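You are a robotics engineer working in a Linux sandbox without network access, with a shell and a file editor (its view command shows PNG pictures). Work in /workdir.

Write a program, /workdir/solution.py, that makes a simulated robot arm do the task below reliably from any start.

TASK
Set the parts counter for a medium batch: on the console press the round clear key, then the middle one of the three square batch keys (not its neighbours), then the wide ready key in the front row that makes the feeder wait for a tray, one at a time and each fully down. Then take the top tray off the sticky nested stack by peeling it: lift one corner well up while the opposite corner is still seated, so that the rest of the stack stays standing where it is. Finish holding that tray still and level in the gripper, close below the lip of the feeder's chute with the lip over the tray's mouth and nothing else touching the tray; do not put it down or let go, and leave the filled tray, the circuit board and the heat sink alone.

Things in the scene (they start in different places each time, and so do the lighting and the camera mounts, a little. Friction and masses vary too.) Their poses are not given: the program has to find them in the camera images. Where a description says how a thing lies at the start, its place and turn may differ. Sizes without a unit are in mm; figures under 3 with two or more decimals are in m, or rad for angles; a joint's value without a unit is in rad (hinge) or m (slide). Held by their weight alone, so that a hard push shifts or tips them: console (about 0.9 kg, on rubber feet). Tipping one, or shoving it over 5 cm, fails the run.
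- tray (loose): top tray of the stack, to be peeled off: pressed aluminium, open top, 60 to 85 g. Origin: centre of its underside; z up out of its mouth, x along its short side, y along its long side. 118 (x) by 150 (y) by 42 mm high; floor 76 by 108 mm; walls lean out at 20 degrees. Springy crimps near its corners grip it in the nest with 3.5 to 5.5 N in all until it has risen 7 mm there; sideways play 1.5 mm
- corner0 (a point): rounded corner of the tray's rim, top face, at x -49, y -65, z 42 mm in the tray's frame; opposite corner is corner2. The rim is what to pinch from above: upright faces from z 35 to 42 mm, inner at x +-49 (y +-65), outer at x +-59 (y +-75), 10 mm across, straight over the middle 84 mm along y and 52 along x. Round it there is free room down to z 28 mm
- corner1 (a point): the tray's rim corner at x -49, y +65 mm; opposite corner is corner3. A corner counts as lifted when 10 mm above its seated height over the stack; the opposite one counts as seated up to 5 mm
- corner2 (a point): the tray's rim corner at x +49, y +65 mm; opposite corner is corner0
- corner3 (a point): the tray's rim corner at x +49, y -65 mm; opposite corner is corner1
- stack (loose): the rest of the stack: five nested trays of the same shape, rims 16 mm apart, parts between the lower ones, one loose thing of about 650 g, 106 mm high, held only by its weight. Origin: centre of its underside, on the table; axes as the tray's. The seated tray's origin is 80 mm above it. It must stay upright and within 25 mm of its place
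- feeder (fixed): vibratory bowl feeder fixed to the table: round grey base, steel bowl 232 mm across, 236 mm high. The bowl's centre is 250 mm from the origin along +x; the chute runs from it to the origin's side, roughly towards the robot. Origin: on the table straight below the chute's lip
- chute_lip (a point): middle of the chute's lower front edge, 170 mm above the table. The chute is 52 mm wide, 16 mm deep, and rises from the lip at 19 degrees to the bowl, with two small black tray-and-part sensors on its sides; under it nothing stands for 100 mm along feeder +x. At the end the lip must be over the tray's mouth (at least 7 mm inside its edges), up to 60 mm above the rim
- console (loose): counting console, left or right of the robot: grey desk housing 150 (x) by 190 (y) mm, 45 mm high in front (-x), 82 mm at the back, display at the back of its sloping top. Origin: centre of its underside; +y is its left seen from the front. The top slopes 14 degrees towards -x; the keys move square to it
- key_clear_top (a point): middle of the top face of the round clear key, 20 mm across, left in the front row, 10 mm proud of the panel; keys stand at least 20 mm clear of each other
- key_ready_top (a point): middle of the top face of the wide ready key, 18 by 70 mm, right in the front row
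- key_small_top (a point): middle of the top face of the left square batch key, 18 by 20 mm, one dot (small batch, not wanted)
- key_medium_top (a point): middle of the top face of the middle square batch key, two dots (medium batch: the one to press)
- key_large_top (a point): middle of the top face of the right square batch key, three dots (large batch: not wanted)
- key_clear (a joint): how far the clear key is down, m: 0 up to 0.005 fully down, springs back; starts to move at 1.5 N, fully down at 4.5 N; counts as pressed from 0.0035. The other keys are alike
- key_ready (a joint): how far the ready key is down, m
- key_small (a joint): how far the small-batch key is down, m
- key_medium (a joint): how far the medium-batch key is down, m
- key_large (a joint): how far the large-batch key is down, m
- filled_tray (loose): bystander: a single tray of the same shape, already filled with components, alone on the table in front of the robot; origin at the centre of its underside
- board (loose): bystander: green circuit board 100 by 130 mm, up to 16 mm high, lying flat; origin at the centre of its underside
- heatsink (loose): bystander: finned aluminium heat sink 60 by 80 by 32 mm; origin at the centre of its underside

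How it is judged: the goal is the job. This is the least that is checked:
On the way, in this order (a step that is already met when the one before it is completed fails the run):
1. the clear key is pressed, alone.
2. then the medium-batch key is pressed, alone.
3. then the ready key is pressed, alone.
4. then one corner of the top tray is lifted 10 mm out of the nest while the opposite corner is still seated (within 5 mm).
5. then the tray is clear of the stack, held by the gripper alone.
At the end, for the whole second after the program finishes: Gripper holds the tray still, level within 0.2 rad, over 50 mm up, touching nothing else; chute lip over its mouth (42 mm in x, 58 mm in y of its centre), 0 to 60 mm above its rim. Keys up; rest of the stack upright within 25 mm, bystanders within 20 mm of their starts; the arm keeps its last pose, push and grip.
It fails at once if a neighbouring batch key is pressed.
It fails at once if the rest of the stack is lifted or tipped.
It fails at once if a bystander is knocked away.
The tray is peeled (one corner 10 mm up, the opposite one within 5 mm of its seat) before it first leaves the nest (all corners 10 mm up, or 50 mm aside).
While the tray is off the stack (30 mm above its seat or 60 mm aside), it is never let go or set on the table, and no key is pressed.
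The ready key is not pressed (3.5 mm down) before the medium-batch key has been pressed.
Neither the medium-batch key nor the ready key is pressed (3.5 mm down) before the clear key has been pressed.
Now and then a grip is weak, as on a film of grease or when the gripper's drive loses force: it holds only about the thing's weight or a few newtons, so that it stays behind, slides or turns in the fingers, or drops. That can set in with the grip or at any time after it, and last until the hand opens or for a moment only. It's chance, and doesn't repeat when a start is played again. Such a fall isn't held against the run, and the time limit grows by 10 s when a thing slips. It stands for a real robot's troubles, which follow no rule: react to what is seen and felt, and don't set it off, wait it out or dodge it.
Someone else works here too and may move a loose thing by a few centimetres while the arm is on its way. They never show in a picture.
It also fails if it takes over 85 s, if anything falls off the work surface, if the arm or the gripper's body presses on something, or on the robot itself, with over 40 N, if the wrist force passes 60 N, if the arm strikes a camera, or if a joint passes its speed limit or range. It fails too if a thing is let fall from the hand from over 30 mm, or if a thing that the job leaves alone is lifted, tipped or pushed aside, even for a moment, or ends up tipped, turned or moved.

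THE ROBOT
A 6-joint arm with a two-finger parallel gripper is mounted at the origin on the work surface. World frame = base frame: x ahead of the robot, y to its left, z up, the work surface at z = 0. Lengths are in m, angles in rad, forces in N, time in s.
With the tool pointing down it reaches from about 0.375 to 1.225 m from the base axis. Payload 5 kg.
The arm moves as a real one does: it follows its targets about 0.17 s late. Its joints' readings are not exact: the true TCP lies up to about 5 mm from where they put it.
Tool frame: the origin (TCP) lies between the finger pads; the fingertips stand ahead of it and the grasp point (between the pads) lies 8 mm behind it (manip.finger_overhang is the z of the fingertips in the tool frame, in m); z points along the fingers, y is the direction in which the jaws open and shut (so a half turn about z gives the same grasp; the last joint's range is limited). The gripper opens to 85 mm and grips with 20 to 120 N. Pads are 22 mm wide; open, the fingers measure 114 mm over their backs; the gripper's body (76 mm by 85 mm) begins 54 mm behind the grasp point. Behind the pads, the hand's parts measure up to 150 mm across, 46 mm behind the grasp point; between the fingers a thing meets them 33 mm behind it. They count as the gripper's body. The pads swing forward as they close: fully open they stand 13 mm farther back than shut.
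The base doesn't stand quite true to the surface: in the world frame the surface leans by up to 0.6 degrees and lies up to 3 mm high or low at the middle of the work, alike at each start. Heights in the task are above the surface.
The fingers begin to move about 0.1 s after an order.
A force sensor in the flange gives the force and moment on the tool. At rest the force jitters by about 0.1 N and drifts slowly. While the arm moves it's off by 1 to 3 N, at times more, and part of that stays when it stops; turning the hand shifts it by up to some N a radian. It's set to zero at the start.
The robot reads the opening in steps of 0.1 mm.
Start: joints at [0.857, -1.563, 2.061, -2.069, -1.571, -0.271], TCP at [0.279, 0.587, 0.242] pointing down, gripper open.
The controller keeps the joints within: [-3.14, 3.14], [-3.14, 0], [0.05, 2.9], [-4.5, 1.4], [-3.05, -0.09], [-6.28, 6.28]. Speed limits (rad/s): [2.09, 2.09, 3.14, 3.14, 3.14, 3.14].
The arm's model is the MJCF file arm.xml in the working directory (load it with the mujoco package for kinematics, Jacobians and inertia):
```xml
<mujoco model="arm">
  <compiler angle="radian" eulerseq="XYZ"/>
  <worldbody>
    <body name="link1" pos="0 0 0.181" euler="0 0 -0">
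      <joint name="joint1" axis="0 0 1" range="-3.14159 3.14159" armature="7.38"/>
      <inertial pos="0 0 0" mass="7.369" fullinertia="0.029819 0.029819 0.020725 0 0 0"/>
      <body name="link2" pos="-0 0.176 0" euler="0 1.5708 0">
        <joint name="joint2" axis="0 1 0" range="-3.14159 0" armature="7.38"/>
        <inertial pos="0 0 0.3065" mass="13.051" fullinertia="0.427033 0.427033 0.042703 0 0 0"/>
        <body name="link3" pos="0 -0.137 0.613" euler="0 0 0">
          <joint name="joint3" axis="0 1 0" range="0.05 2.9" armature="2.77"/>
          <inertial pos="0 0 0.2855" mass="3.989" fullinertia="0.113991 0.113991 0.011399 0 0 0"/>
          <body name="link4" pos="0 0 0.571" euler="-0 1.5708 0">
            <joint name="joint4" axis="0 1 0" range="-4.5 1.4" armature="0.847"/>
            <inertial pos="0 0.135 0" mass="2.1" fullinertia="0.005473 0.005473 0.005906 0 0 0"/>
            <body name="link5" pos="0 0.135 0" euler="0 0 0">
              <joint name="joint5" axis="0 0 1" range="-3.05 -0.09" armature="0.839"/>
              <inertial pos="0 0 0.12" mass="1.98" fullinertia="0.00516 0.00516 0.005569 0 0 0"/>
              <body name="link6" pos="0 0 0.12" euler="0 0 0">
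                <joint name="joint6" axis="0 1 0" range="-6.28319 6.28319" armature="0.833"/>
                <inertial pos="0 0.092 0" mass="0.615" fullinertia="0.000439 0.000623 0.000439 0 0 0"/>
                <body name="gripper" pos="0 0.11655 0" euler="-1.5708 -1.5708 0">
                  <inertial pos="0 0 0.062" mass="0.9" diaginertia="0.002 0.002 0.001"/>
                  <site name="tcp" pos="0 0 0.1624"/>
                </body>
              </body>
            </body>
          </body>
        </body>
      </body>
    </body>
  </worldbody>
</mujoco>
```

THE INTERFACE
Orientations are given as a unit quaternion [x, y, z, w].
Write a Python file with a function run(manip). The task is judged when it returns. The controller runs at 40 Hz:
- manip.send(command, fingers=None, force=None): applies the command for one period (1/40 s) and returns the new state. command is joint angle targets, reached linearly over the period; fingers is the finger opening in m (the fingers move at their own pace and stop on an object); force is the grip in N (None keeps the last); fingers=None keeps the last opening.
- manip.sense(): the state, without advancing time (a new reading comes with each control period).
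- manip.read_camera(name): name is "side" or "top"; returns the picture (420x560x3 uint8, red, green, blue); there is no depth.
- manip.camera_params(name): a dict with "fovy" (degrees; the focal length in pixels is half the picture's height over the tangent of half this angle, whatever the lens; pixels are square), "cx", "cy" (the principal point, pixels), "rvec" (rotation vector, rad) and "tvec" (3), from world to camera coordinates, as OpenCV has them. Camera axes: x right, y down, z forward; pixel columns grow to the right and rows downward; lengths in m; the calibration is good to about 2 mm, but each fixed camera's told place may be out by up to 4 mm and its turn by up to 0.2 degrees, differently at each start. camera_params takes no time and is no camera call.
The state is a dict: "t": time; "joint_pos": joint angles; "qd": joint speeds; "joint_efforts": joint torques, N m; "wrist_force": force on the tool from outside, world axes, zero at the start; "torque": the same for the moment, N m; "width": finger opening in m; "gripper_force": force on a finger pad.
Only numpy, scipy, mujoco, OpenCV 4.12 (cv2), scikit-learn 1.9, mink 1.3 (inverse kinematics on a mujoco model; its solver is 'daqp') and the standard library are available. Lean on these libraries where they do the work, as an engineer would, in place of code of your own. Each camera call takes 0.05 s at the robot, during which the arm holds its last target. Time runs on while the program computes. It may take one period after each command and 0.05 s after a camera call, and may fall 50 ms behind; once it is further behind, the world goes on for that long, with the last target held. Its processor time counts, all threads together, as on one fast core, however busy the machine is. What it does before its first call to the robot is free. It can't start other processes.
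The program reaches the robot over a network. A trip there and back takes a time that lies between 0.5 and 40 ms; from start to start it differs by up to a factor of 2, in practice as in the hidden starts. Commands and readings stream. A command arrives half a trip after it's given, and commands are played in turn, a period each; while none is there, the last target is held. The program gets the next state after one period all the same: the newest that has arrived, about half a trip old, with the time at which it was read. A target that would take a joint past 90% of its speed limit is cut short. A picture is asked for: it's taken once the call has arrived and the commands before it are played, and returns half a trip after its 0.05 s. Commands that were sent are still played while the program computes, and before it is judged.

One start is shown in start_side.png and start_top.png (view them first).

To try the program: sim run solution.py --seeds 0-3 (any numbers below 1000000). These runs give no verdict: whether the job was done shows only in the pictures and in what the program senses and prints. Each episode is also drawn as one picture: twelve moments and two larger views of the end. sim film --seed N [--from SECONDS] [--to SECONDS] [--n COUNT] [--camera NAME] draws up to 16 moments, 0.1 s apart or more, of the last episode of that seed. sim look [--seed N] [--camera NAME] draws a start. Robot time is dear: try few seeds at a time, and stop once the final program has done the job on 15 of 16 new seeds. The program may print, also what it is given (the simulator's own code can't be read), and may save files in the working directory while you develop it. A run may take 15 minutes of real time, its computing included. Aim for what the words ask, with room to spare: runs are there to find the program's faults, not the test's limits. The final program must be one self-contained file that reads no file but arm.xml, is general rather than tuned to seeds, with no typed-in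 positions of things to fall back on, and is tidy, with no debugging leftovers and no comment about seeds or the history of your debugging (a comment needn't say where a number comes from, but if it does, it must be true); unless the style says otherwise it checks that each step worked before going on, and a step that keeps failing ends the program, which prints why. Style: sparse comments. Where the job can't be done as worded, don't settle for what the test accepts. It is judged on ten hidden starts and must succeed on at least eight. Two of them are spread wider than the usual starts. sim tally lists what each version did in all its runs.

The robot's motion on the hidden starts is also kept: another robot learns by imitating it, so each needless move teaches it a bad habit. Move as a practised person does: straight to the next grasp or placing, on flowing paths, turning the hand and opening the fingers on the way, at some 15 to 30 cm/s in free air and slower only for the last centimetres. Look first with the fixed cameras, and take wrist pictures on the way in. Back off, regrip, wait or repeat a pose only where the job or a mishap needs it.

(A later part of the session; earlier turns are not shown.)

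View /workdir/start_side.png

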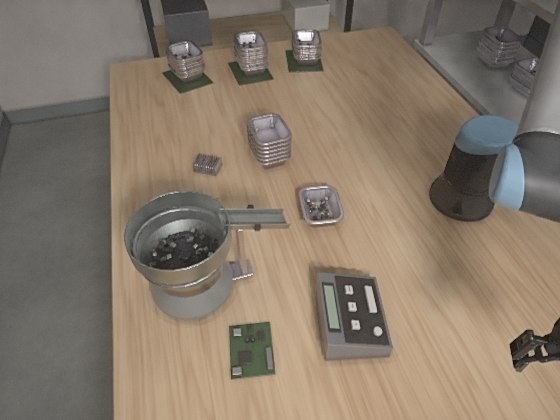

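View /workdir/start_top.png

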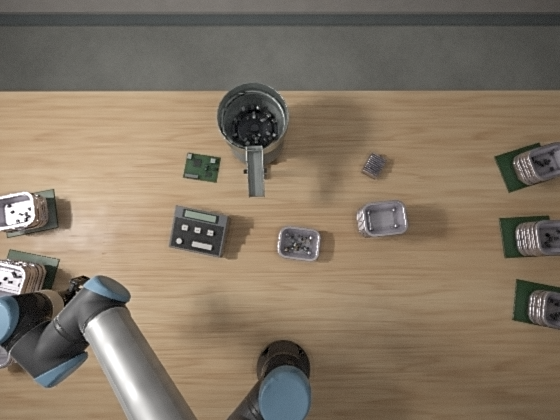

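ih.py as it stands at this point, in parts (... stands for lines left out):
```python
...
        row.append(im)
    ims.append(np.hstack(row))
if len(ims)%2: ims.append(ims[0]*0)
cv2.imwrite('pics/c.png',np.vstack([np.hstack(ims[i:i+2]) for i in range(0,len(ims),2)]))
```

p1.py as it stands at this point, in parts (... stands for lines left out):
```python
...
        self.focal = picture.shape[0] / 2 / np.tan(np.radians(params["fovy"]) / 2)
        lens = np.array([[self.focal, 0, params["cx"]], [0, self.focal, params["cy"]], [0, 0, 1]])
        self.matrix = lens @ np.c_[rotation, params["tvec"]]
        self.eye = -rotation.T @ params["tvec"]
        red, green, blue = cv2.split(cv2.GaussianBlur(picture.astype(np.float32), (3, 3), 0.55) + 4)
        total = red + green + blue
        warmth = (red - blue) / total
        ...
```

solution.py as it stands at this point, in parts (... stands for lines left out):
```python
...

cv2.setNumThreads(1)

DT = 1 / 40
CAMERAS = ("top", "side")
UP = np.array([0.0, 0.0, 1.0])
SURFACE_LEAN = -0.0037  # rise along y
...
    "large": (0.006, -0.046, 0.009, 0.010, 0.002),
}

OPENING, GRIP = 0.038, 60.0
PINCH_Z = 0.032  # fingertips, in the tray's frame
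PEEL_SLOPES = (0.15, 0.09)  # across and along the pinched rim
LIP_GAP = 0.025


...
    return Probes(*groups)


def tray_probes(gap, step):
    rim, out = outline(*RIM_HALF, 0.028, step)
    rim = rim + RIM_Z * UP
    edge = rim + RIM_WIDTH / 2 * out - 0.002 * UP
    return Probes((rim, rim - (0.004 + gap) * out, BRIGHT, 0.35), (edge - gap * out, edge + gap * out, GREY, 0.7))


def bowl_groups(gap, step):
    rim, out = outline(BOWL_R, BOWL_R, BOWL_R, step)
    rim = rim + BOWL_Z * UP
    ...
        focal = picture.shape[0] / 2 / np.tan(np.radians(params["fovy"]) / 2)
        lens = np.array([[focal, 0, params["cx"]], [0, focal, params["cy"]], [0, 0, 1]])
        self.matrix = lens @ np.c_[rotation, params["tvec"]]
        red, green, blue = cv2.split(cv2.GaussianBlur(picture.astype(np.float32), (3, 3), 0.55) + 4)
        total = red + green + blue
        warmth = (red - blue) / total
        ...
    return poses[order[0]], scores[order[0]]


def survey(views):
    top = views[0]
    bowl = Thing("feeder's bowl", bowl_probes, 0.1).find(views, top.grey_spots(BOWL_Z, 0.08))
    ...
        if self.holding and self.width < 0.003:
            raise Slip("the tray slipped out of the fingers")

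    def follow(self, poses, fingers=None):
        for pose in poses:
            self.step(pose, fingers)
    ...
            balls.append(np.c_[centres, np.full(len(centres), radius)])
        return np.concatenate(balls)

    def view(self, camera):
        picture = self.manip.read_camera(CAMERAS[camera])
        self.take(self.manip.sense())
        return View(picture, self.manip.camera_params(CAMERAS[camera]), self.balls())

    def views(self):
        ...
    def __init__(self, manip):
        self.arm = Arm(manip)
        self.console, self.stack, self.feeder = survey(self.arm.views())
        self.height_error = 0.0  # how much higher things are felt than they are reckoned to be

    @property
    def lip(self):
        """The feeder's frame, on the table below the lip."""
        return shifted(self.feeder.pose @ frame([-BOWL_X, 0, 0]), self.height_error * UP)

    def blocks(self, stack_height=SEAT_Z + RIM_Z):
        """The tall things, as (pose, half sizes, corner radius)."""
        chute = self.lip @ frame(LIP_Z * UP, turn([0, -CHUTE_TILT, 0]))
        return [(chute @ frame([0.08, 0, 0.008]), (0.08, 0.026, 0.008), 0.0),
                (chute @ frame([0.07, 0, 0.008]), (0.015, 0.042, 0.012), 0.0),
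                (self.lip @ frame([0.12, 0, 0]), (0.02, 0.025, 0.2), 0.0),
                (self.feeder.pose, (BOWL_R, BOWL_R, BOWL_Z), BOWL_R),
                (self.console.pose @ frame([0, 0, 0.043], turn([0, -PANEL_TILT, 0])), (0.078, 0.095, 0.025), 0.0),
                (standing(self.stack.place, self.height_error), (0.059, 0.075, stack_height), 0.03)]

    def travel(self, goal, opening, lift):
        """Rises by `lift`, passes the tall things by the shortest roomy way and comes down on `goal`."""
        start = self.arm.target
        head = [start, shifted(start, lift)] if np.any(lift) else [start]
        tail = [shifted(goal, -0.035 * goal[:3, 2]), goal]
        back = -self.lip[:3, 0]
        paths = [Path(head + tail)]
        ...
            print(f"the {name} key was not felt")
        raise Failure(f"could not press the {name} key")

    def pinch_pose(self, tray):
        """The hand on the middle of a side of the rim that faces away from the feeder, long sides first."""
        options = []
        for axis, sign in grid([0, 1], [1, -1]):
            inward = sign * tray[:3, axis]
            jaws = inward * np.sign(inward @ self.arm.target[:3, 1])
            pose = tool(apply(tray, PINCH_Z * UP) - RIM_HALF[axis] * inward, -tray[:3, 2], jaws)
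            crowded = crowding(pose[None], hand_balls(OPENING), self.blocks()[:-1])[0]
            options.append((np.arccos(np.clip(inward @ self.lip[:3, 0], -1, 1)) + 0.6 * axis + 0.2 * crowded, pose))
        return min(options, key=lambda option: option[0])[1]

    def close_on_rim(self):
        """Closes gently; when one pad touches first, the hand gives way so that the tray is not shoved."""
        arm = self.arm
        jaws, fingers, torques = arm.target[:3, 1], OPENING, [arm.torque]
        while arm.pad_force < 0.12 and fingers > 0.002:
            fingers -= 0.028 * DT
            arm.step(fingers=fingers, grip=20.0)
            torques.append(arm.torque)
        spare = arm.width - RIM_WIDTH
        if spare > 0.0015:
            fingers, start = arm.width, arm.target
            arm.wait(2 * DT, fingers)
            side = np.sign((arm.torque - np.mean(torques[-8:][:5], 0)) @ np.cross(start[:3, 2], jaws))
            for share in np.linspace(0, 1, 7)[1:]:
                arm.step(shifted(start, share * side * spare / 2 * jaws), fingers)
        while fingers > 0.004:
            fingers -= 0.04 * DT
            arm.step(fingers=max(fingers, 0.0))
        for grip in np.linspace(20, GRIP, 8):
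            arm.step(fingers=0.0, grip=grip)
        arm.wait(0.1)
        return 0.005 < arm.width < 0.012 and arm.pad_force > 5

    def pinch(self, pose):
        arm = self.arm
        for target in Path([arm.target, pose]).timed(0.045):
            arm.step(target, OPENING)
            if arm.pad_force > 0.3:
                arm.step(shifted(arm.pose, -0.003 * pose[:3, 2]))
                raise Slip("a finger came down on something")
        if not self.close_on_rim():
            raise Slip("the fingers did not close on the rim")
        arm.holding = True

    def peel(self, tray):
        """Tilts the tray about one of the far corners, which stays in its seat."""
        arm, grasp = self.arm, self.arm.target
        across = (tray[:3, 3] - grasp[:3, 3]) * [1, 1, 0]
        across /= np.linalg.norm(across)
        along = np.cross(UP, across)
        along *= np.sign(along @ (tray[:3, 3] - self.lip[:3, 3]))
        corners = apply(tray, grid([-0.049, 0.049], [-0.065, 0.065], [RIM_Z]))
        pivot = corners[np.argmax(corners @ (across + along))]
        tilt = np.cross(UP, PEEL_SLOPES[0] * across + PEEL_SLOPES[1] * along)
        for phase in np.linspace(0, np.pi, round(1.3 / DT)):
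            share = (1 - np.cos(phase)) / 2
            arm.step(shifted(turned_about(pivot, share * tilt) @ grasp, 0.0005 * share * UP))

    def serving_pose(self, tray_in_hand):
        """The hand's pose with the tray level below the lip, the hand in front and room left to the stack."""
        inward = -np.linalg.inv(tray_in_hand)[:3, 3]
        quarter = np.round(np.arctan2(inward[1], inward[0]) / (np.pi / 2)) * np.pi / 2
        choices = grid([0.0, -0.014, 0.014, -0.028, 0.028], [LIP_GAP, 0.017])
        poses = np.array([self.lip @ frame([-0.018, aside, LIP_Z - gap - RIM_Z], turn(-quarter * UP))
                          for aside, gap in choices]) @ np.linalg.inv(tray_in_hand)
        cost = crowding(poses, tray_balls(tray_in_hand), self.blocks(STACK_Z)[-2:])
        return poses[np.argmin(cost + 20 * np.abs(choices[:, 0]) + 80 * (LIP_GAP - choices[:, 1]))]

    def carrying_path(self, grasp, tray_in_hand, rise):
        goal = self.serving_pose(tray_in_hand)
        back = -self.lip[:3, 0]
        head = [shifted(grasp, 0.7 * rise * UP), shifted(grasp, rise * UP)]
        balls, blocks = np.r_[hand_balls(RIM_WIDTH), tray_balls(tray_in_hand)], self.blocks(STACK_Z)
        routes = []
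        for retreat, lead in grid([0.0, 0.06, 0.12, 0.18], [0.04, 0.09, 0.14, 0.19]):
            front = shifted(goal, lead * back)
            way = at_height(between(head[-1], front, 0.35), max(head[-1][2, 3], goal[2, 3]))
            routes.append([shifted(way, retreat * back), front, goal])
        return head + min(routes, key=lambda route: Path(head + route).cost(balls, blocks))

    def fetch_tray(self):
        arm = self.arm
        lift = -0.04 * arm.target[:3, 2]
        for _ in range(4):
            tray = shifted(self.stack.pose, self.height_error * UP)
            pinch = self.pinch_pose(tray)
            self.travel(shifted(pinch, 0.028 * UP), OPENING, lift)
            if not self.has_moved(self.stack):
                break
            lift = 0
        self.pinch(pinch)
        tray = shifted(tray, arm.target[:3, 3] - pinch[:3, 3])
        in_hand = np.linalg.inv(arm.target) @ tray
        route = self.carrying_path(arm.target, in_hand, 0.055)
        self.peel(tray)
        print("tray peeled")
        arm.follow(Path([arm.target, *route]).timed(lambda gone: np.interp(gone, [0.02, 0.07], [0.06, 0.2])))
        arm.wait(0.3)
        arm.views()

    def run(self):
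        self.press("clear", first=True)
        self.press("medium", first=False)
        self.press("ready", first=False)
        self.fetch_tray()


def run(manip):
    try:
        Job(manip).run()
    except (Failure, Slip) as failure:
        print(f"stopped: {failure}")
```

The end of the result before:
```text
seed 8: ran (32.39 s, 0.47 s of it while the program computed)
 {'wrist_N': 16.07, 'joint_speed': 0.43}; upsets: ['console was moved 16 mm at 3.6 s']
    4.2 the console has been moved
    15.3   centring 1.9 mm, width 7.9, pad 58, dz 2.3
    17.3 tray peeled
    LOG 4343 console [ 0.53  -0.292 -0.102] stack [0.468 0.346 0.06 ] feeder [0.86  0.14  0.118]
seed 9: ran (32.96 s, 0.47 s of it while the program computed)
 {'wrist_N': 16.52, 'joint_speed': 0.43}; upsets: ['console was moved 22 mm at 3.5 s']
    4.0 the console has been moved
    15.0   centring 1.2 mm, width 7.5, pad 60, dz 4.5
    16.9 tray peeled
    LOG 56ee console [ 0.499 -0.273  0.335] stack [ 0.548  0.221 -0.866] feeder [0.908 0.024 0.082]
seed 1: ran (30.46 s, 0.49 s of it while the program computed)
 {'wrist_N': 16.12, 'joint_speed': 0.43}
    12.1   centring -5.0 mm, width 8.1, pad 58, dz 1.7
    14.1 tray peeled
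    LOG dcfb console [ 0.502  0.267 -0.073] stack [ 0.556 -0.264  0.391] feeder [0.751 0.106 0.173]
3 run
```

```bash
cd /workdir; python - <<'E'
s=open('solution.py').read()
a=s.index('def tray_probes'); b=s.index('def bowl_groups')
s=s[:a]+'''def tray_probes(gap, step):
    rim, out = outline(*RIM_HALF, 0.028, step)
    inner, outer = rim + RIM_Z * UP - 0.0045 * out, rim + (RIM_Z - 0.003) * UP + 0.005 * out
    return Probes((inner + gap * out, inner - gap * out, BRIGHT, 0.35), (outer - gap * out, outer + gap * out, GREY, 0.7))


'''+s[b:]
open('solution.py','w').write(s)
E
cat > ih2.py <<'E'
import pickle,sys,time; from solution import *
np.set_printoptions(precision=3,suppress=True)
class M:
    finger_overhang=.011
    def __init__(s,st): s.s=st
    def sense(s): return s.s
ims=[]
for s in (8,9,1):
    d=pickle.load(open(f'data/x{s}.pkl','rb'))
    console,stack,feeder=survey([View(p['pic'],p['par'],[]) for p in d['pics'][:2]])
    ih=[n for n in d['notes'] if n[0]=='serving_pose'][-1][2][0]; pv=np.linalg.inv(ih)[:3,3]+.006*UP
    row=[]
    for p in [p for p in d['pics'] if p['cam']=='side' and p['tag'] in('_p','fetch_tray','present')]:
        a=Arm(M(p['state'])); v=View(p['pic'],p['par'],a.balls()); g=a.pose@ih
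        P,sc=fit_tray([v],np.zeros((1,3)),g,pv,np.array([.005,.005,.004,.15,.15,.02]))
        print(s,p['tag'],Rotation.from_matrix(g[:3,:3].T@P[:3,:3]).as_rotvec(),(apply(P,pv)-apply(g,pv))*1e3,round(sc,3))
        im=p['pic'][:,:,::-1]; q=np.c_[apply(g,outline(*RIM_HALF,.028,.01)[0]+RIM_Z*UP),np.ones(44)]@v.matrix.T; q=q[:,:2]/q[:,2:]; h=int(np.ptp(q,axis=0).max()*.8); u0,v0=q.mean(0).astype(int)-[h,int(h*.8)]; k=200/h
        im=cv2.warpAffine(im,np.array([[k,0,-k*u0],[0,k,-k*v0]]),(400,400),flags=cv2.INTER_CUBIC)
        for x,y in (q-[u0,v0])*k: cv2.circle(im,(int(x),int(y)),1,(0,0,255),-1)
        row.append(im)
    ims.append(np.hstack([row[i] for i in (0,1,3,4,5)]))
    ims.append(np.hstack([cv2.resize(p['pic'][90:330,130:430,::-1],(1000,800))[200:600] for p in d['pics'][-2:]]))
cv2.imwrite('pics/c.png',np.vstack(ims))
E
OPENBLAS_NUM_THREADS=1 python ih2.py; python ih.py 2 3 4 11 | grep "0, 0, 0"; python ih2.py >/dev/null
```

View /workdir/pics/c.png

```text
8 _p [0.023 0.001 0.001] [-1.239 -1.317  1.832] 0.392
8 _p [ 0.004 -0.168  0.007] [-4.221  2.614 -1.82 ] 0.278
8 fetch_tray [0.035 0.01  0.009] [-1.648  2.121  0.757] 0.336
8 present [0.034 0.021 0.004] [ 0.954 -0.013  0.698] 0.392
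8 present [-0.037  0.076  0.015] [-3.474 -0.574 -3.244] 0.417
8 present [-0.042 -0.101 -0.006] [-4.117 -1.393  2.257] 0.048
9 _p [-0.057  0.005 -0.007] [-4.317  4.855 -1.296] 0.288
9 _p [-0.05   0.021  0.001] [-3.591  4.827 -0.321] 0.237
9 fetch_tray [-0.09   0.021  0.002] [-1.064  2.974 -2.735] 0.205
9 present [-0.009  0.003 -0.006] [ 5.439  2.61  -3.626] 0.417
9 present [-0.001 -0.013  0.008] [ 5.985  5.343 -8.979] 0.422
9 present [ 0.262 -0.198 -0.002] [-3.57  -2.652  3.243] 0.066
1 _p [ 0.002 -0.002 -0.004] [ 4.886  1.439 -1.078] 0.254
1 _p [-0.006  0.071 -0.001] [2.255 0.433 0.346] 0.197
1 fetch_tray [ 0.008  0.069 -0.013] [ 2.494 -2.855  2.071] 0.348
1 present [ 0.003  0.023 -0.014] [ 6.909 -2.158 -1.575] 0.589
1 present [-0.029  0.03  -0.008] [10.381  2.743 -2.75 ] 0.616
1 present [-0.014 -0.025 -0.001] [-2.935 -1.135  3.223] 0.044
2 [0, 0, 0] [-0.127  0.055 -0.004] [ 1.822 -3.449 -0.742] 0.441 0.05
3 [0, 0, 0] [-0.074  0.02   0.001] [-4.492  0.422  0.095] 0.442 0.06
4 [0, 0, 0] [-0.03   0.015  0.01 ] [-2.648  0.48  -0.385] 0.414 0.05
11 [0, 0, 0] [-0.122  0.011  0.008] [-0.37  -1.455  2.187] 0.47 0.07
```

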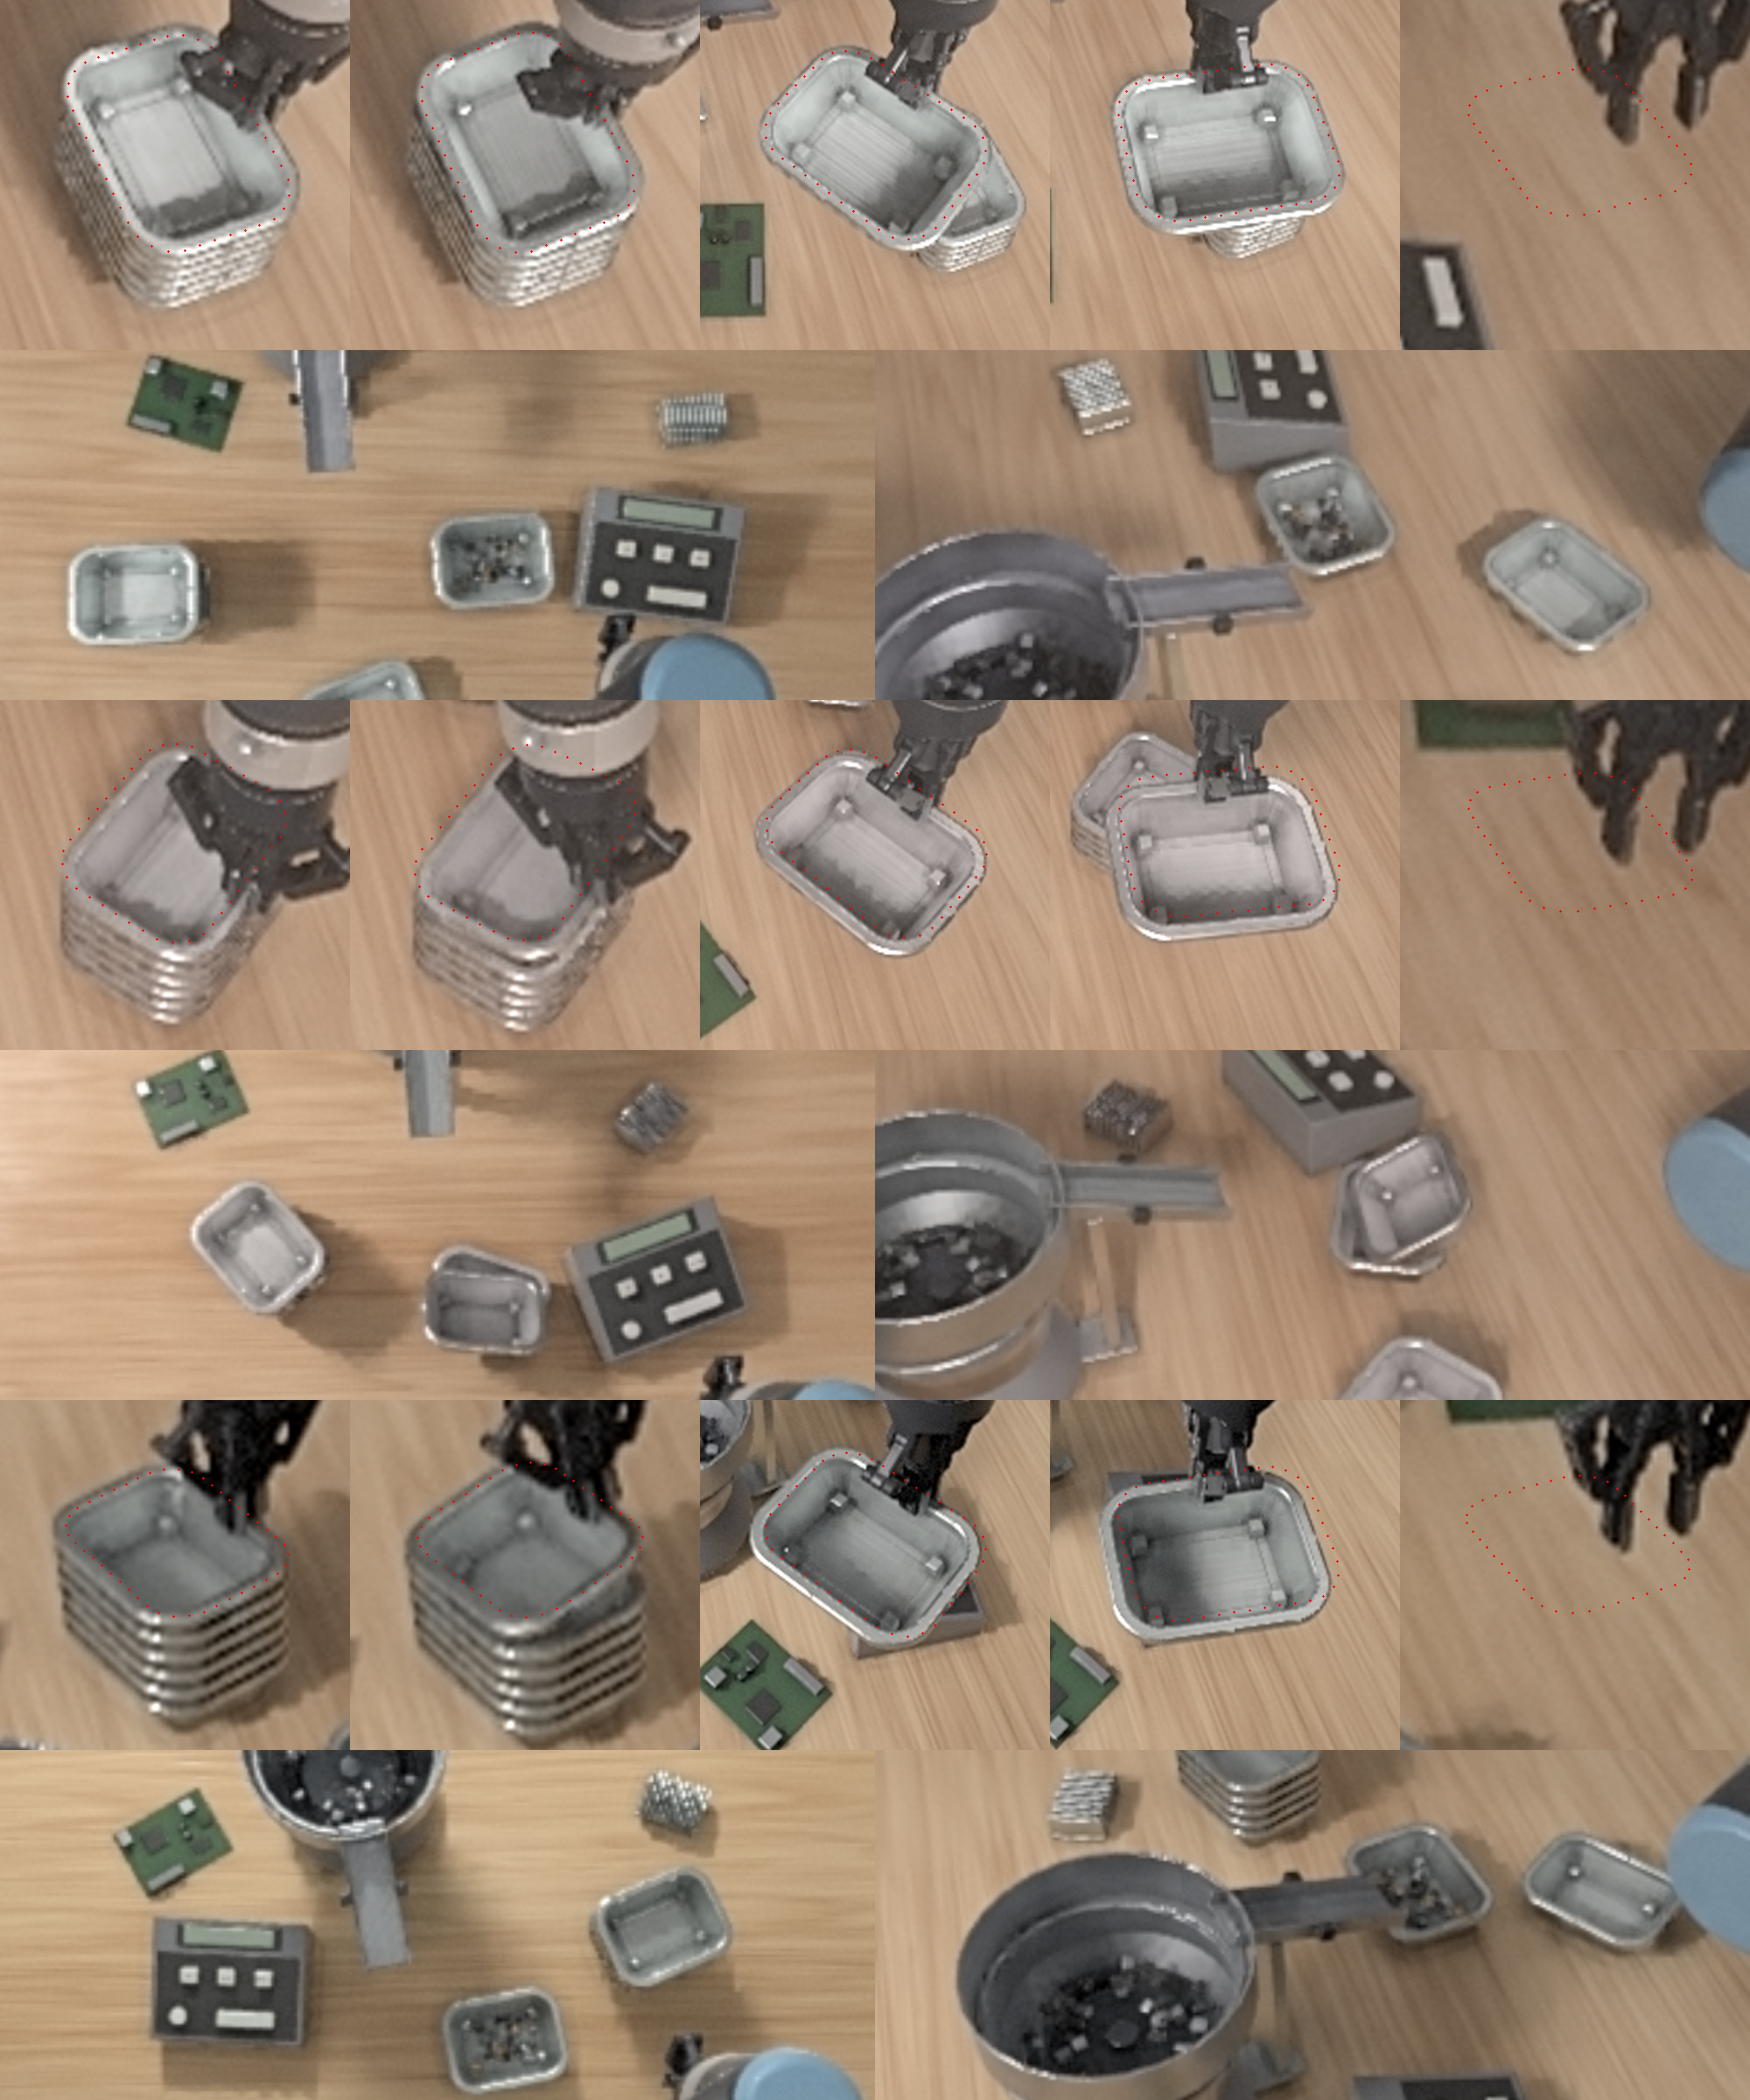

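```bash
cd /workdir; python - <<'E'
s=open('solution.py').read()
a=s.index('    def pinch_pose')
s=s[:a]+'''    def pinch_pose(self, tray):
        """The hand on the middle of a side of the rim: by preference a long, raised one with the feeder beyond it."""
        options = []
        for axis, sign in grid([0, 1], [1, -1]):
            inward = sign * tray[:3, axis]
            jaws = inward * np.sign(inward @ self.arm.target[:3, 1])
            pose = tool(apply(tray, PINCH_Z * UP) - RIM_HALF[axis] * inward, -tray[:3, 2], jaws)
            cost = np.arccos(np.clip(inward @ self.lip[:3, 0], -1, 1)) + 0.6 * axis + 6 * inward[2]
            cost += 0.3 * crowding(pose[None], hand_balls(OPENING), self.blocks()[:-1 if self.nested else None])[0]
            cost += (max(NEAREST - np.hypot(*apply(pose, -0.25 * UP)[:2]), 0) / 0.02) ** 2
            options.append((cost, pose))
        return min(options, key=lambda option: option[0])[1]

    def reach_for_tray(self):
        arm = self.arm
        lift = -0.04 * arm.target[:3, 2] if arm.target[2, 3] < STACK_Z else 0
        for _ in range(4):
            pinch = self.pinch_pose(self.tray)
            self.travel(shifted(pinch, -0.028 * pinch[:3, 2]), OPENING, lift)
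            if not (self.seated and self.has_moved(self.stack)):
                break
            self.tray, lift = self.seat, 0
        else:
            raise Failure("the stack does not stay in one place")
        for target in Path([arm.target, pinch]).timed(0.045):
            arm.step(target, OPENING)
            if arm.pad_force > 0.3:
                arm.step(shifted(arm.pose, -0.003 * pinch[:3, 2]))
                raise Slip("a finger came down on something")

    def close_on_rim(self):
        """Closes lightly; when one pad touches first, the hand gives way so that the tray is not shoved."""
        arm, start = self.arm, self.arm.target
        fingers, torques = arm.width, [arm.torque]
        while arm.pad_force < 0.12 and fingers > 0.003:
            fingers -= 0.028 * DT
            arm.step(fingers=fingers, grip=LIGHT_GRIP)
            torques.append(arm.torque)
        spare = arm.width - RIM_WIDTH
        if spare > 0.0015:
            fingers = arm.width - 0.001
            arm.wait(2 * DT, fingers)
            side = np.sign((np.mean(torques[-8:][:5], 0) - arm.torque) @ start[:3, 0])
            shift = side * spare / 2 * start[:3, 1]
            arm.follow([shifted(start, share * shift) for share in np.linspace(0, 1, 7)[1:]])
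            self.tray = shifted(self.tray, shift)
        for fingers in np.arange(fingers, 0.001, -0.04 * DT):
            arm.step(fingers=fingers)

    def grip_rim(self):
        arm = self.arm
        for _ in range(3):
            self.close_on_rim()
            if arm.width < RIM_WIDTH + 0.0016:
                break
            print("the pinch is too deep, on the sloping wall")
            rise = -0.004 * arm.target[:3, 2]
            self.loosen()
            arm.move(shifted(arm.target, rise))
            self.tray = shifted(self.tray, rise)
        else:
            raise Slip("something thicker than the rim is between the fingers")
        for grip in np.linspace(LIGHT_GRIP, GRIP, 7):
            arm.step(fingers=0.0, grip=grip)
        arm.holding = True
        arm.wait(0.1)

    def loosen(self):
        self.arm.holding = False
        self.arm.step(grip=LIGHT_GRIP)
        self.arm.wait(0.4, OPENING)

    def peel(self):
        """Tilts the tray about a far corner, which stays in its seat. Lowers it again if the grip goes weak."""
        arm, grasp, centre = self.arm, self.arm.target, self.tray[:3, 3]
        across = grasp[:3, 1] * np.sign(grasp[:3, 1] @ (centre - grasp[:3, 3]))
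        along = grasp[:3, 0] * np.sign(grasp[:3, 0] @ (centre - self.lip[:3, 3]))
        corners = apply(self.tray, grid([-0.049, 0.049], [-0.065, 0.065], [RIM_Z]))
        pivot = corners[np.argmax(corners @ (across + along))]
        tilt = np.cross(UP, PEEL_SLOPES[0] * across + PEEL_SLOPES[1] * along)
        for share in (1 - np.cos(np.linspace(0, np.pi, round(1.3 / DT)))) / 2:
            if arm.weak:
                self.set_back([grasp])
                return False
            arm.step(shifted(turned_about(pivot, share * tilt) @ grasp, 0.0005 * share * UP))
        return True

    def set_back(self, route):
        """Takes the tray back along `route` until it rests in the nest."""
        arm = self.arm
        path = Path([arm.target, *route])
        unloaded = None
        for target in path.timed(lambda gone: np.interp(gone[-1] - gone, [0.015, 0.07], [0.03, 0.2])):
            if np.linalg.norm(arm.pose[:3, 3] - route[-1][:3, 3]) < 0.03:
                unloaded = arm.force[2] if unloaded is None else unloaded
                if arm.force[2] - unloaded > 7:
                    return arm.step(arm.pose)
            arm.step(target)
        arm.wait(0.1)

    def serving_pose(self, tray_in_hand):
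        """The hand's pose with the tray level below the lip, the hand in front and room left to the stack."""
        inward = -np.linalg.inv(tray_in_hand)[:3, 3]
        quarter = np.round(np.arctan2(inward[1], inward[0]) / (np.pi / 2)) * np.pi / 2
        choices = grid([0.0, -0.014, 0.014, -0.028, 0.028], [LIP_GAP, 0.017])
        poses = np.array([self.lip @ frame([-LIP_BEYOND, aside, LIP_Z - gap - RIM_Z], turn(-quarter * UP))
                          for aside, gap in choices]) @ np.linalg.inv(tray_in_hand)
        cost = crowding(poses, tray_balls(tray_in_hand), self.blocks(STACK_Z)[-2:])
        return poses[np.argmin(cost + 20 * np.abs(choices[:, 0]) + 80 * (LIP_GAP - choices[:, 1]))]

    def carrying_route(self, tray_in_hand):
        """Straight up from the present grasp, then the shortest roomy way to slide in under the chute."""
        goal, back = self.serving_pose(tray_in_hand), -self.lip[:3, 0]
        rise = (0.055 if self.nested else 0.07) * UP
        head = [shifted(self.arm.target, 0.7 * rise), shifted(self.arm.target, rise)]
        heights = [head[-1][2, 3]] if self.nested else [head[-1][2, 3], goal[2, 3], goal[2, 3] + 0.04]
        balls, blocks = np.r_[hand_balls(RIM_WIDTH), tray_balls(tray_in_hand)], self.blocks(STACK_Z)
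        routes = []
        for retreat, lead, height in grid([0.0, 0.06, 0.12, 0.18], [0.04, 0.09, 0.14, 0.19], heights):
            front = shifted(goal, lead * back)
            way = at_height(between(head[-1], front, 0.35), height)
            routes.append([shifted(way, retreat * back), front, goal])
        return head + min(routes, key=lambda route: Path(head + route).cost(balls, blocks))

    def take_tray(self):
        arm = self.arm
        self.reach_for_tray()
        for _ in range(4):
            self.grip_rim()
            tray_in_hand = np.linalg.inv(arm.target) @ self.tray
            route = self.carrying_route(tray_in_hand)
            if self.peel() if self.nested else not arm.weak:
                break
            print("the grip is weak: gripping again")
            self.loosen()
        else:
            raise Failure("the grip stays weak")
        print("tray peeled" if self.nested else "tray gripped")
        self.seated = False
        arm.follow(Path([arm.target, *route]).timed(lambda gone: np.interp(gone, [0.02, 0.07], [0.06, 0.2])))
        return tray_in_hand

    def check_tray(self, tray_in_hand):
        """Looks at the tray below the lip, and levels it if it has turned in the fingers."""
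        arm = self.arm
        chute = np.c_[apply(self.chute, grid(np.arange(0.008, 0.13, 0.012), [-0.016, 0, 0.016], [0.008])), [0.012] * 33]
        for _ in range(4):
            arm.wait(0.25)
            views = [arm.view(camera, chute) for camera in (0, 1)]
            pivot = np.linalg.inv(tray_in_hand)[:3, 3] + 0.006 * UP
            tray, _ = fit_tray(views, self.console.bias, arm.pose @ tray_in_hand, pivot, [0.005] * 3 + [0.15, 0.15, 0.02])
            tray_in_hand = np.linalg.inv(arm.pose) @ tray
            arm.step()
            if tilt_of(tray) < 0.16:
                return
            print("the tray has turned in the fingers: levelling it")
            arm.move(self.serving_pose(tray_in_hand), speed=0.06)
        raise Failure("the tray does not stay level")

    def find_lost_tray(self, again):
        arm = self.arm
        lost_at = arm.pose[:3, 3]
        arm.step(arm.pose)
        self.loosen()
        if self.seated and not again:
            arm.move(at_height(arm.target, max(arm.target[2, 3], self.tray[2, 3] + PINCH_Z + 0.028)))
            return
        bearing = np.arctan2(lost_at[1], lost_at[0]) - 0.7
        jaws = np.cross(UP, np.cross(arm.target[:3, 1], UP))
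        lookout = tool([0.44 * np.cos(bearing), 0.44 * np.sin(bearing), 0.27], -UP, jaws / np.linalg.norm(jaws))
        self.travel(lookout, OPENING, -0.06 * arm.target[:3, 2] - 0.02 * self.lip[:3, 0] * (not self.nested), settle=0)
        arm.wait(0.2)
        views = arm.views()
        self.tray = loose_tray(views, self.console.bias, lost_at, self.console, self.stack, self.feeder)
        self.nested = self.tray is None
        if self.nested:
            self.tray = tray_on_stack(views, self.stack)
        self.seated = False
        self.tray = shifted(self.tray, self.height_error * UP)
        print("the tray is", "on the stack" if self.nested else "off the stack")

    def run(self):
        for name in ("clear", "medium", "ready"):
            self.press(name, first=name == "clear")
        self.tray = self.seat
        for attempt in range(6):
            try:
                self.check_tray(self.take_tray())
                print("done: the tray is held below the lip")
                return
            except Slip as slip:
                print(slip)
                if self.arm.time > 72:
                    break
                self.find_lost_tray(again=attempt > 1)
        raise Failure("the tray keeps getting away")


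def run(manip):
    try:
        Job(manip).run()
    except Failure as failure:
        print(f"stopped: {failure}")
'''
s=s.replace("OPENING, GRIP = 0.038, 60.0","NEAREST = 0.375  # of the hand to the base axis\nOPENING, LIGHT_GRIP, GRIP = 0.038, 20.0, 60.0")
s=s.replace("LIP_GAP = 0.025","LIP_GAP, LIP_BEYOND = 0.025, 0.018  # the lip above the rim, and beyond the tray's centre")
s=s.replace('''reckoned to be
''','''reckoned to be
        self.tray = self.seat
        self.nested = self.seated = True  # on the stack; and still in the seat it started in

    @property
    def seat(self):
        return shifted(self.stack.pose, self.height_error * UP)
''')
s=s.replace('''    def blocks(self, stack''','''    @property
    def chute(self):
        return self.lip @ frame(LIP_Z * UP, turn([0, -CHUTE_TILT, 0]))

    def blocks(self, stack''')
s=s.replace("        chute = self.lip @ frame(LIP_Z * UP, turn([0, -CHUTE_TILT, 0]))\n","").replace("(chute @ frame","(self.chute @ frame")
s=s.replace('''    def view(self, camera):''','''    def view(self, camera, hidden_by=()):''').replace("self.balls())","[*self.balls(), *hidden_by])")
s=s.replace('''    def follow(self, poses''','''    @property
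    def weak(self):
        return self.pad_force < 0.55 * GRIP

    def follow(self, poses''')
s=s.replace("def travel(self, goal, opening, lift):","def travel(self, goal, opening, lift, settle=0.035):").replace("tail = [shifted(goal, -0.035 * goal[:3, 2]), goal]","tail = [shifted(goal, -settle * goal[:3, 2]), goal] if settle else [goal]")
s=s.replace("arm_balls","hidden_by")
s=s.replace('''def grid(''','''def tilt_of(pose):
    return np.arccos(np.clip(pose[2, 2], -1, 1))


def grid(''')
s=s.replace('''def survey(views):''','''def laid_flat(tray, height):
    """The tray exactly level at `height`, if the fit puts it about there."""
    flat = standing([*apply(tray, RIM_Z * UP)[:2], np.arctan2(tray[1, 0], tray[0, 0])], height)
    return flat if tilt_of(tray) < 0.13 and abs(apply(tray, RIM_Z * UP)[2] - RIM_Z - flat[2, 3]) < 0.008 else tray


def loose_tray(views, biases, lost_at, console, stack, feeder):
    """The pose of an empty tray that lies off the stack, or None."""
    top, coarse = views[0], tray_probes(0.006, 0.018)
    spots = top.grey_spots(0.05, 0.025, [(console.place, 0.08), (feeder.place, 0.15)])
    spots = spots[np.linalg.norm(spots[:, :2] - lost_at[:2], axis=1) < 0.35]
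    eye = top.eye[:2]
    stack_seen_at = eye + (stack.place[:2] - eye) * (top.eye[2] - 0.05) / (top.eye[2] - STACK_Z)
    places = with_yaws(spots[np.linalg.norm(spots[:, :2] - stack_seen_at, axis=1) > 0.06], np.arange(-90, 90, 12))
    if not len(places):
        return None
    rough = top.score(coarse, standing(places, 0.008))
    floor = grid(np.linspace(-0.02, 0.02, 11), np.linspace(-0.035, 0.035, 17), [0.002])
    best, best_score = None, 0.42
    for _ in range(5):
        place = places[rough.argmax()]
        rough[np.linalg.norm(places[:, :2] - place[:2], axis=1) < 0.025] = -9
        for height, lean in ((0.0, 0.05), (0.025, 0.25), (0.05, 0.25)):
            guess = standing([*(place[:2] + (eye - place[:2]) * (height - 0.008) / top.eye[2]), place[2]], height)
            tray, score = fit_tray(views, biases, guess, RIM_Z * UP, [0.008, 0.008, 0.04 * lean + 0.002, lean, lean, 0.15])
            clutter = np.abs(np.diff(top.sample(tray[None], floor)[0, :, BRIGHT].reshape(11, 17))).mean()
            score -= 5 * max(clutter - 0.05, 0)
            DEBUG and print(tray[:3,3].round(3),round(tilt_of(tray),2),round(score,2),round(clutter,3))
            if score > best_score and np.linalg.norm(tray[:2, 3] - stack.place[:2]) > 0.05:
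                best, best_score = laid_flat(tray, 0.0), score
    return best


def tray_on_stack(views, stack):
    fits = [fit_tray(views, stack.bias, standing(stack.place, SEAT_Z + rise), RIM_Z * UP, [0.008, 0.008, 0.005, lean, lean, 0.1])
            for rise, lean in ((-0.016, 0.03), (0.0, 0.03), (0.008, 0.1), (0.025, 0.2))]
    tray, score = max(fits, key=lambda fit: fit[1])
    DEBUG and print([(t[:3,3].round(3),round(tilt_of(t),2),round(s,2)) for t,s in fits])
    if score < 0.35 or apply(tray, RIM_Z * UP)[2] < STACK_Z + 0.008:
        raise Failure("the tray is not to be seen lying mouth up")
    return laid_flat(tray, SEAT_Z)


def survey(views):''').replace("DT = 1 / 40","DEBUG=0\nDT = 1 / 40")
s=s.replace('''        red, green, blue =''','''        self.eye = -rotation.T @ params["tvec"]
        red, green, blue =''')
open('solution.py','w').write(s)
E
cat > ot.py <<'E'
import pickle,sys,time,solution as S; from solution import *
S.DEBUG=1
np.set_printoptions(precision=3,suppress=True,linewidth=200)
class M:
    finger_overhang=.011
    def __init__(s,st): s.s=st
    def sense(s): return s.s
def V(p): return View(p['pic'],p['par'],Arm(M(p['state'])).balls())
def draw(ps,P):
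    row=[]
    for p in ps:
        v=V(p); pts=outline(*RIM_HALF,.028,.01)[0]+RIM_Z*UP; q=np.c_[apply(P,pts),np.ones(len(pts))]@v.matrix.T; q=q[:,:2]/q[:,2:]; u0,v0=q.mean(0).astype(int)-40
        im=cv2.warpAffine(p['pic'][:,:,::-1],np.array([[5.,0,-5*u0],[0,5,-5*v0]]),(400,400),flags=cv2.INTER_CUBIC)
        for x,y in (q-[u0,v0])*5: cv2.circle(im,(int(x),int(y)),1,(0,0,255),-1)
        row.append(im)
    return np.vstack(row)
if __name__=='__main__':
  ims=[]
  for s in (8,9,1):
    d=pickle.load(open(f'data/x{s}.pkl','rb')); v0=[V(p) for p in d['pics'][:2]]
    console,stack,feeder=survey(v0); console.place=d['places']['console']
    vs=[V(p) for p in d['pics'][-2:]]; t=time.process_time()
    P=loose_tray(vs,console.bias,np.array([.42,0,0]),console,stack,feeder); print('=>',P[:3,3],tilt_of(P),time.process_time()-t)
    ims.append(draw(d['pics'][-2:],P))
    try: tray_on_stack(vs,stack)
    except Failure as e: print(e)
    print('start pictures'); print(loose_tray(v0,console.bias,np.array([.52,0,0]),console,stack,feeder)); tray_on_stack(v0,stack)
  cv2.imwrite('pics/c.png',np.hstack(ims))
E
OPENBLAS_NUM_THREADS=1 python ot.py
```

View /workdir/pics/c.png

```text
[ 0.524 -0.084 -0.002] 0.02 0.49 0.13
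[ 0.523 -0.083 -0.002] 0.03 0.5 0.129
[ 0.523 -0.091  0.014] 0.23 0.32 0.138
[ 0.324  0.068 -0.   ] 0.01 0.68 0.022
[ 0.324  0.068 -0.   ] 0.02 0.68 0.022
[0.325 0.068 0.001] 0.03 0.68 0.022
[ 0.509 -0.075 -0.001] 0.05 0.21 0.104
[ 0.507 -0.077  0.002] 0.1 0.24 0.098
[ 0.506 -0.076  0.005] 0.12 0.24 0.097
[ 0.524 -0.083 -0.002] 0.02 0.49 0.13
[ 0.521 -0.084  0.   ] 0.1 0.45 0.125
[ 0.523 -0.093  0.015] 0.27 0.35 0.13
[ 0.539 -0.07  -0.001] 0.04 0.18 0.103
[ 0.551 -0.073  0.031] 0.58 0.27 0.098
[ 0.553 -0.065  0.037] 0.55 0.31 0.098
=> [ 0.325  0.069 -0.   ] 0.0 0.740500014
[(array([0.466, 0.345, 0.063]), np.float64(0.03), np.float32(0.92)), (array([0.466, 0.345, 0.063]), np.float64(0.03), np.float32(0.92)), (array([0.466, 0.346, 0.064]), np.float64(0.05), np.float32(0.91)), (array([0.467, 0.346, 0.065]), np.float64(0.04), np.float32(0.89))]
the tray is not to be seen lying mouth up
start pictures
[ 0.524 -0.084 -0.002] 0.01 0.55 0.122
[ 0.524 -0.084 -0.002] 0.02 0.55 0.122
[ 0.522 -0.082 -0.   ] 0.06 0.56 0.118
[ 0.508 -0.075 -0.001] 0.05 0.24 0.099
[ 0.506 -0.076  0.005] 0.12 0.26 0.095
[ 0.506 -0.077  0.007] 0.15 0.25 0.096
[ 0.523 -0.083 -0.002] 0.02 0.55 0.121
[ 0.523 -0.084 -0.002] 0.03 0.55 0.122
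[ 0.521 -0.092  0.015] 0.26 0.35 0.13
[ 0.538 -0.071 -0.001] 0.05 0.2 0.1
[ 0.549 -0.072  0.03 ] 0.58 0.38 0.096
[ 0.549 -0.073  0.031] 0.6 0.39 0.093
[ 0.523 -0.084 -0.003] 0.02 0.56 0.121
[ 0.523 -0.084 -0.002] 0.02 0.55 0.121
[ 0.523 -0.084 -0.002] 0.02 0.56 0.12
[[ 0.994 -0.111  0.     0.524]
 [ 0.111  0.994  0.    -0.084]
 [ 0.     0.     1.     0.   ]
 [ 0.     0.     0.     1.   ]]
[(array([0.467, 0.346, 0.078]), np.float64(0.02), np.float32(0.9)), (array([0.467, 0.346, 0.079]), np.float64(0.03), np.float32(0.9)), (array([0.466, 0.346, 0.079]), np.float64(0.04), np.float32(0.9)), (array([0.467, 0.346, 0.08 ]), np.float64(0.04), np.float32(0.89))]
[ 0.478 -0.055  0.002] 0.03 0.54 0.026
[ 0.473 -0.06   0.017] 0.23 0.54 0.027
[ 0.472 -0.059  0.018] 0.25 0.54 0.027
[ 0.479 -0.055  0.002] 0.02 0.54 0.026
[ 0.473 -0.06   0.018] 0.24 0.54 0.027
[ 0.471 -0.062  0.039] 0.5 0.5 0.027
[ 0.478 -0.056  0.001] 0.03 0.54 0.026
[ 0.474 -0.061  0.015] 0.22 0.54 0.028
[ 0.472 -0.06   0.02 ] 0.26 0.53 0.027
[ 0.235 -0.294  0.002] 0.01 0.16 0.014
[ 0.237 -0.288  0.024] 0.04 0.16 0.015
[ 0.237 -0.282  0.051] 0.03 0.16 0.017
[ 0.478 -0.053  0.004] 0.02 0.53 0.026
[ 0.473 -0.062  0.043] 0.54 0.52 0.025
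[ 0.473 -0.062  0.043] 0.54 0.51 0.025
=> [ 0.473 -0.06   0.017] 0.23344666254002694 0.6437933069999997
[(array([0.547, 0.222, 0.064]), np.float64(0.01), np.float32(0.77)), (array([0.547, 0.222, 0.064]), np.float64(0.01), np.float32(0.77)), (array([0.547, 0.223, 0.065]), np.float64(0.02), np.float32(0.77)), (array([0.548, 0.222, 0.067]), np.float64(0.0), np.float32(0.73))]
the tray is not to be seen lying mouth up
start pictures
[ 0.479 -0.053  0.001] 0.02 0.47 0.116
[ 0.479 -0.053  0.001] 0.02 0.47 0.116
[ 0.479 -0.053  0.001] 0.02 0.47 0.116
[ 0.499 -0.045  0.001] 0.03 0.19 0.089
[ 0.495 -0.055  0.024] 0.38 0.23 0.099
[ 0.497 -0.054  0.025] 0.36 0.21 0.101
[ 0.46  -0.062  0.001] 0.01 0.13 0.092
[ 0.454 -0.083 -0.017] 0.45 0.15 0.113
[ 0.448 -0.059  0.057] 0.18 0.0 0.1
[ 0.469 -0.036  0.002] 0.02 0.14 0.103
[ 0.469 -0.047  0.02 ] 0.37 0.17 0.107
[ 0.463 -0.041  0.025] 0.38 0.19 0.103
[ 0.479 -0.053  0.001] 0.02 0.47 0.116
[ 0.48  -0.052  0.002] 0.03 0.45 0.117
[ 0.479 -0.053  0.002] 0.01 0.45 0.118
[[ 0.938  0.348  0.     0.48 ]
 [-0.348  0.938  0.    -0.053]
 [ 0.     0.     1.     0.   ]
 [ 0.     0.     0.     1.   ]]
[(array([0.547, 0.221, 0.078]), np.float64(0.01), np.float32(0.77)), (array([0.547, 0.221, 0.079]), np.float64(0.01), np.float32(0.77)), (array([0.547, 0.222, 0.079]), np.float64(0.02), np.float32(0.77)), (array([0.547, 0.222, 0.08 ]), np.float64(0.02), np.float32(0.77))]
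[ 0.424 -0.074 -0.   ] 0.02 0.55 0.131
[ 0.423 -0.074 -0.   ] 0.02 0.55 0.131
[ 0.424 -0.074  0.   ] 0.01 0.55 0.131
[ 0.248 -0.011 -0.002] 0.02 1.0 0.018
[ 0.248 -0.011 -0.002] 0.02 1.0 0.018
[ 0.248 -0.011 -0.002] 0.02 1.0 0.018
[ 0.423 -0.074 -0.   ] 0.02 0.56 0.13
[ 0.423 -0.074 -0.   ] 0.02 0.55 0.131
[ 0.423 -0.074 -0.   ] 0.04 0.55 0.13
[ 0.411 -0.067 -0.003] 0.07 0.09 0.11
[ 0.418 -0.078  0.013] 0.42 0.15 0.105
[ 0.418 -0.079  0.015] 0.43 0.15 0.107
[ 0.412 -0.091  0.   ] 0.07 0.06 0.124
[ 0.425 -0.107 -0.02 ] 0.46 0.23 0.112
[ 0.411 -0.089  0.004] 0.08 0.05 0.124
=> [ 0.248 -0.01   0.   ] 0.0 0.6223171440000002
[(array([ 0.555, -0.263,  0.066]), np.float64(0.02), np.float32(0.73)), (array([ 0.555, -0.263,  0.066]), np.float64(0.01), np.float32(0.73)), (array([ 0.555, -0.263,  0.067]), np.float64(0.02), np.float32(0.73)), (array([ 0.554, -0.263,  0.067]), np.float64(0.02), np.float32(0.7))]
the tray is not to be seen lying mouth up
start pictures
[ 0.424 -0.074 -0.001] 0.02 0.59 0.129
[ 0.423 -0.074 -0.   ] 0.02 0.59 0.128
[ 0.423 -0.074  0.   ] 0.03 0.59 0.127
[ 0.424 -0.074 -0.001] 0.02 0.59 0.128
[ 0.424 -0.074  0.   ] 0.02 0.58 0.128
[ 0.424 -0.074 -0.   ] 0.03 0.58 0.128
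[ 0.408 -0.067 -0.001] 0.05 0.06 0.118
[ 0.413 -0.078  0.015] 0.38 0.14 0.112
[ 0.411 -0.078  0.017] 0.38 0.11 0.116
[ 0.411 -0.092 -0.   ] 0.07 0.05 0.126
[ 0.425 -0.108 -0.02 ] 0.47 0.25 0.112
[ 0.411 -0.09   0.002] 0.09 0.07 0.122
[ 0.442 -0.085  0.001] 0.06 0.05 0.13
[ 0.442 -0.083  0.003] 0.09 0.05 0.131
[ 0.443 -0.084  0.003] 0.1 0.03 0.134
[[ 0.986 -0.165  0.     0.424]
 [ 0.165  0.986  0.    -0.074]
 [ 0.     0.     1.     0.   ]
 [ 0.     0.     0.     1.   ]]
[(array([ 0.555, -0.264,  0.08 ]), np.float64(0.01), np.float32(0.71)), (array([ 0.555, -0.264,  0.081]), np.float64(0.01), np.float32(0.72)), (array([ 0.555, -0.264,  0.081]), np.float64(0.01), np.float32(0.72)), (array([ 0.555, -0.263,  0.081]), np.float64(0.01), np.float32(0.71))]
```

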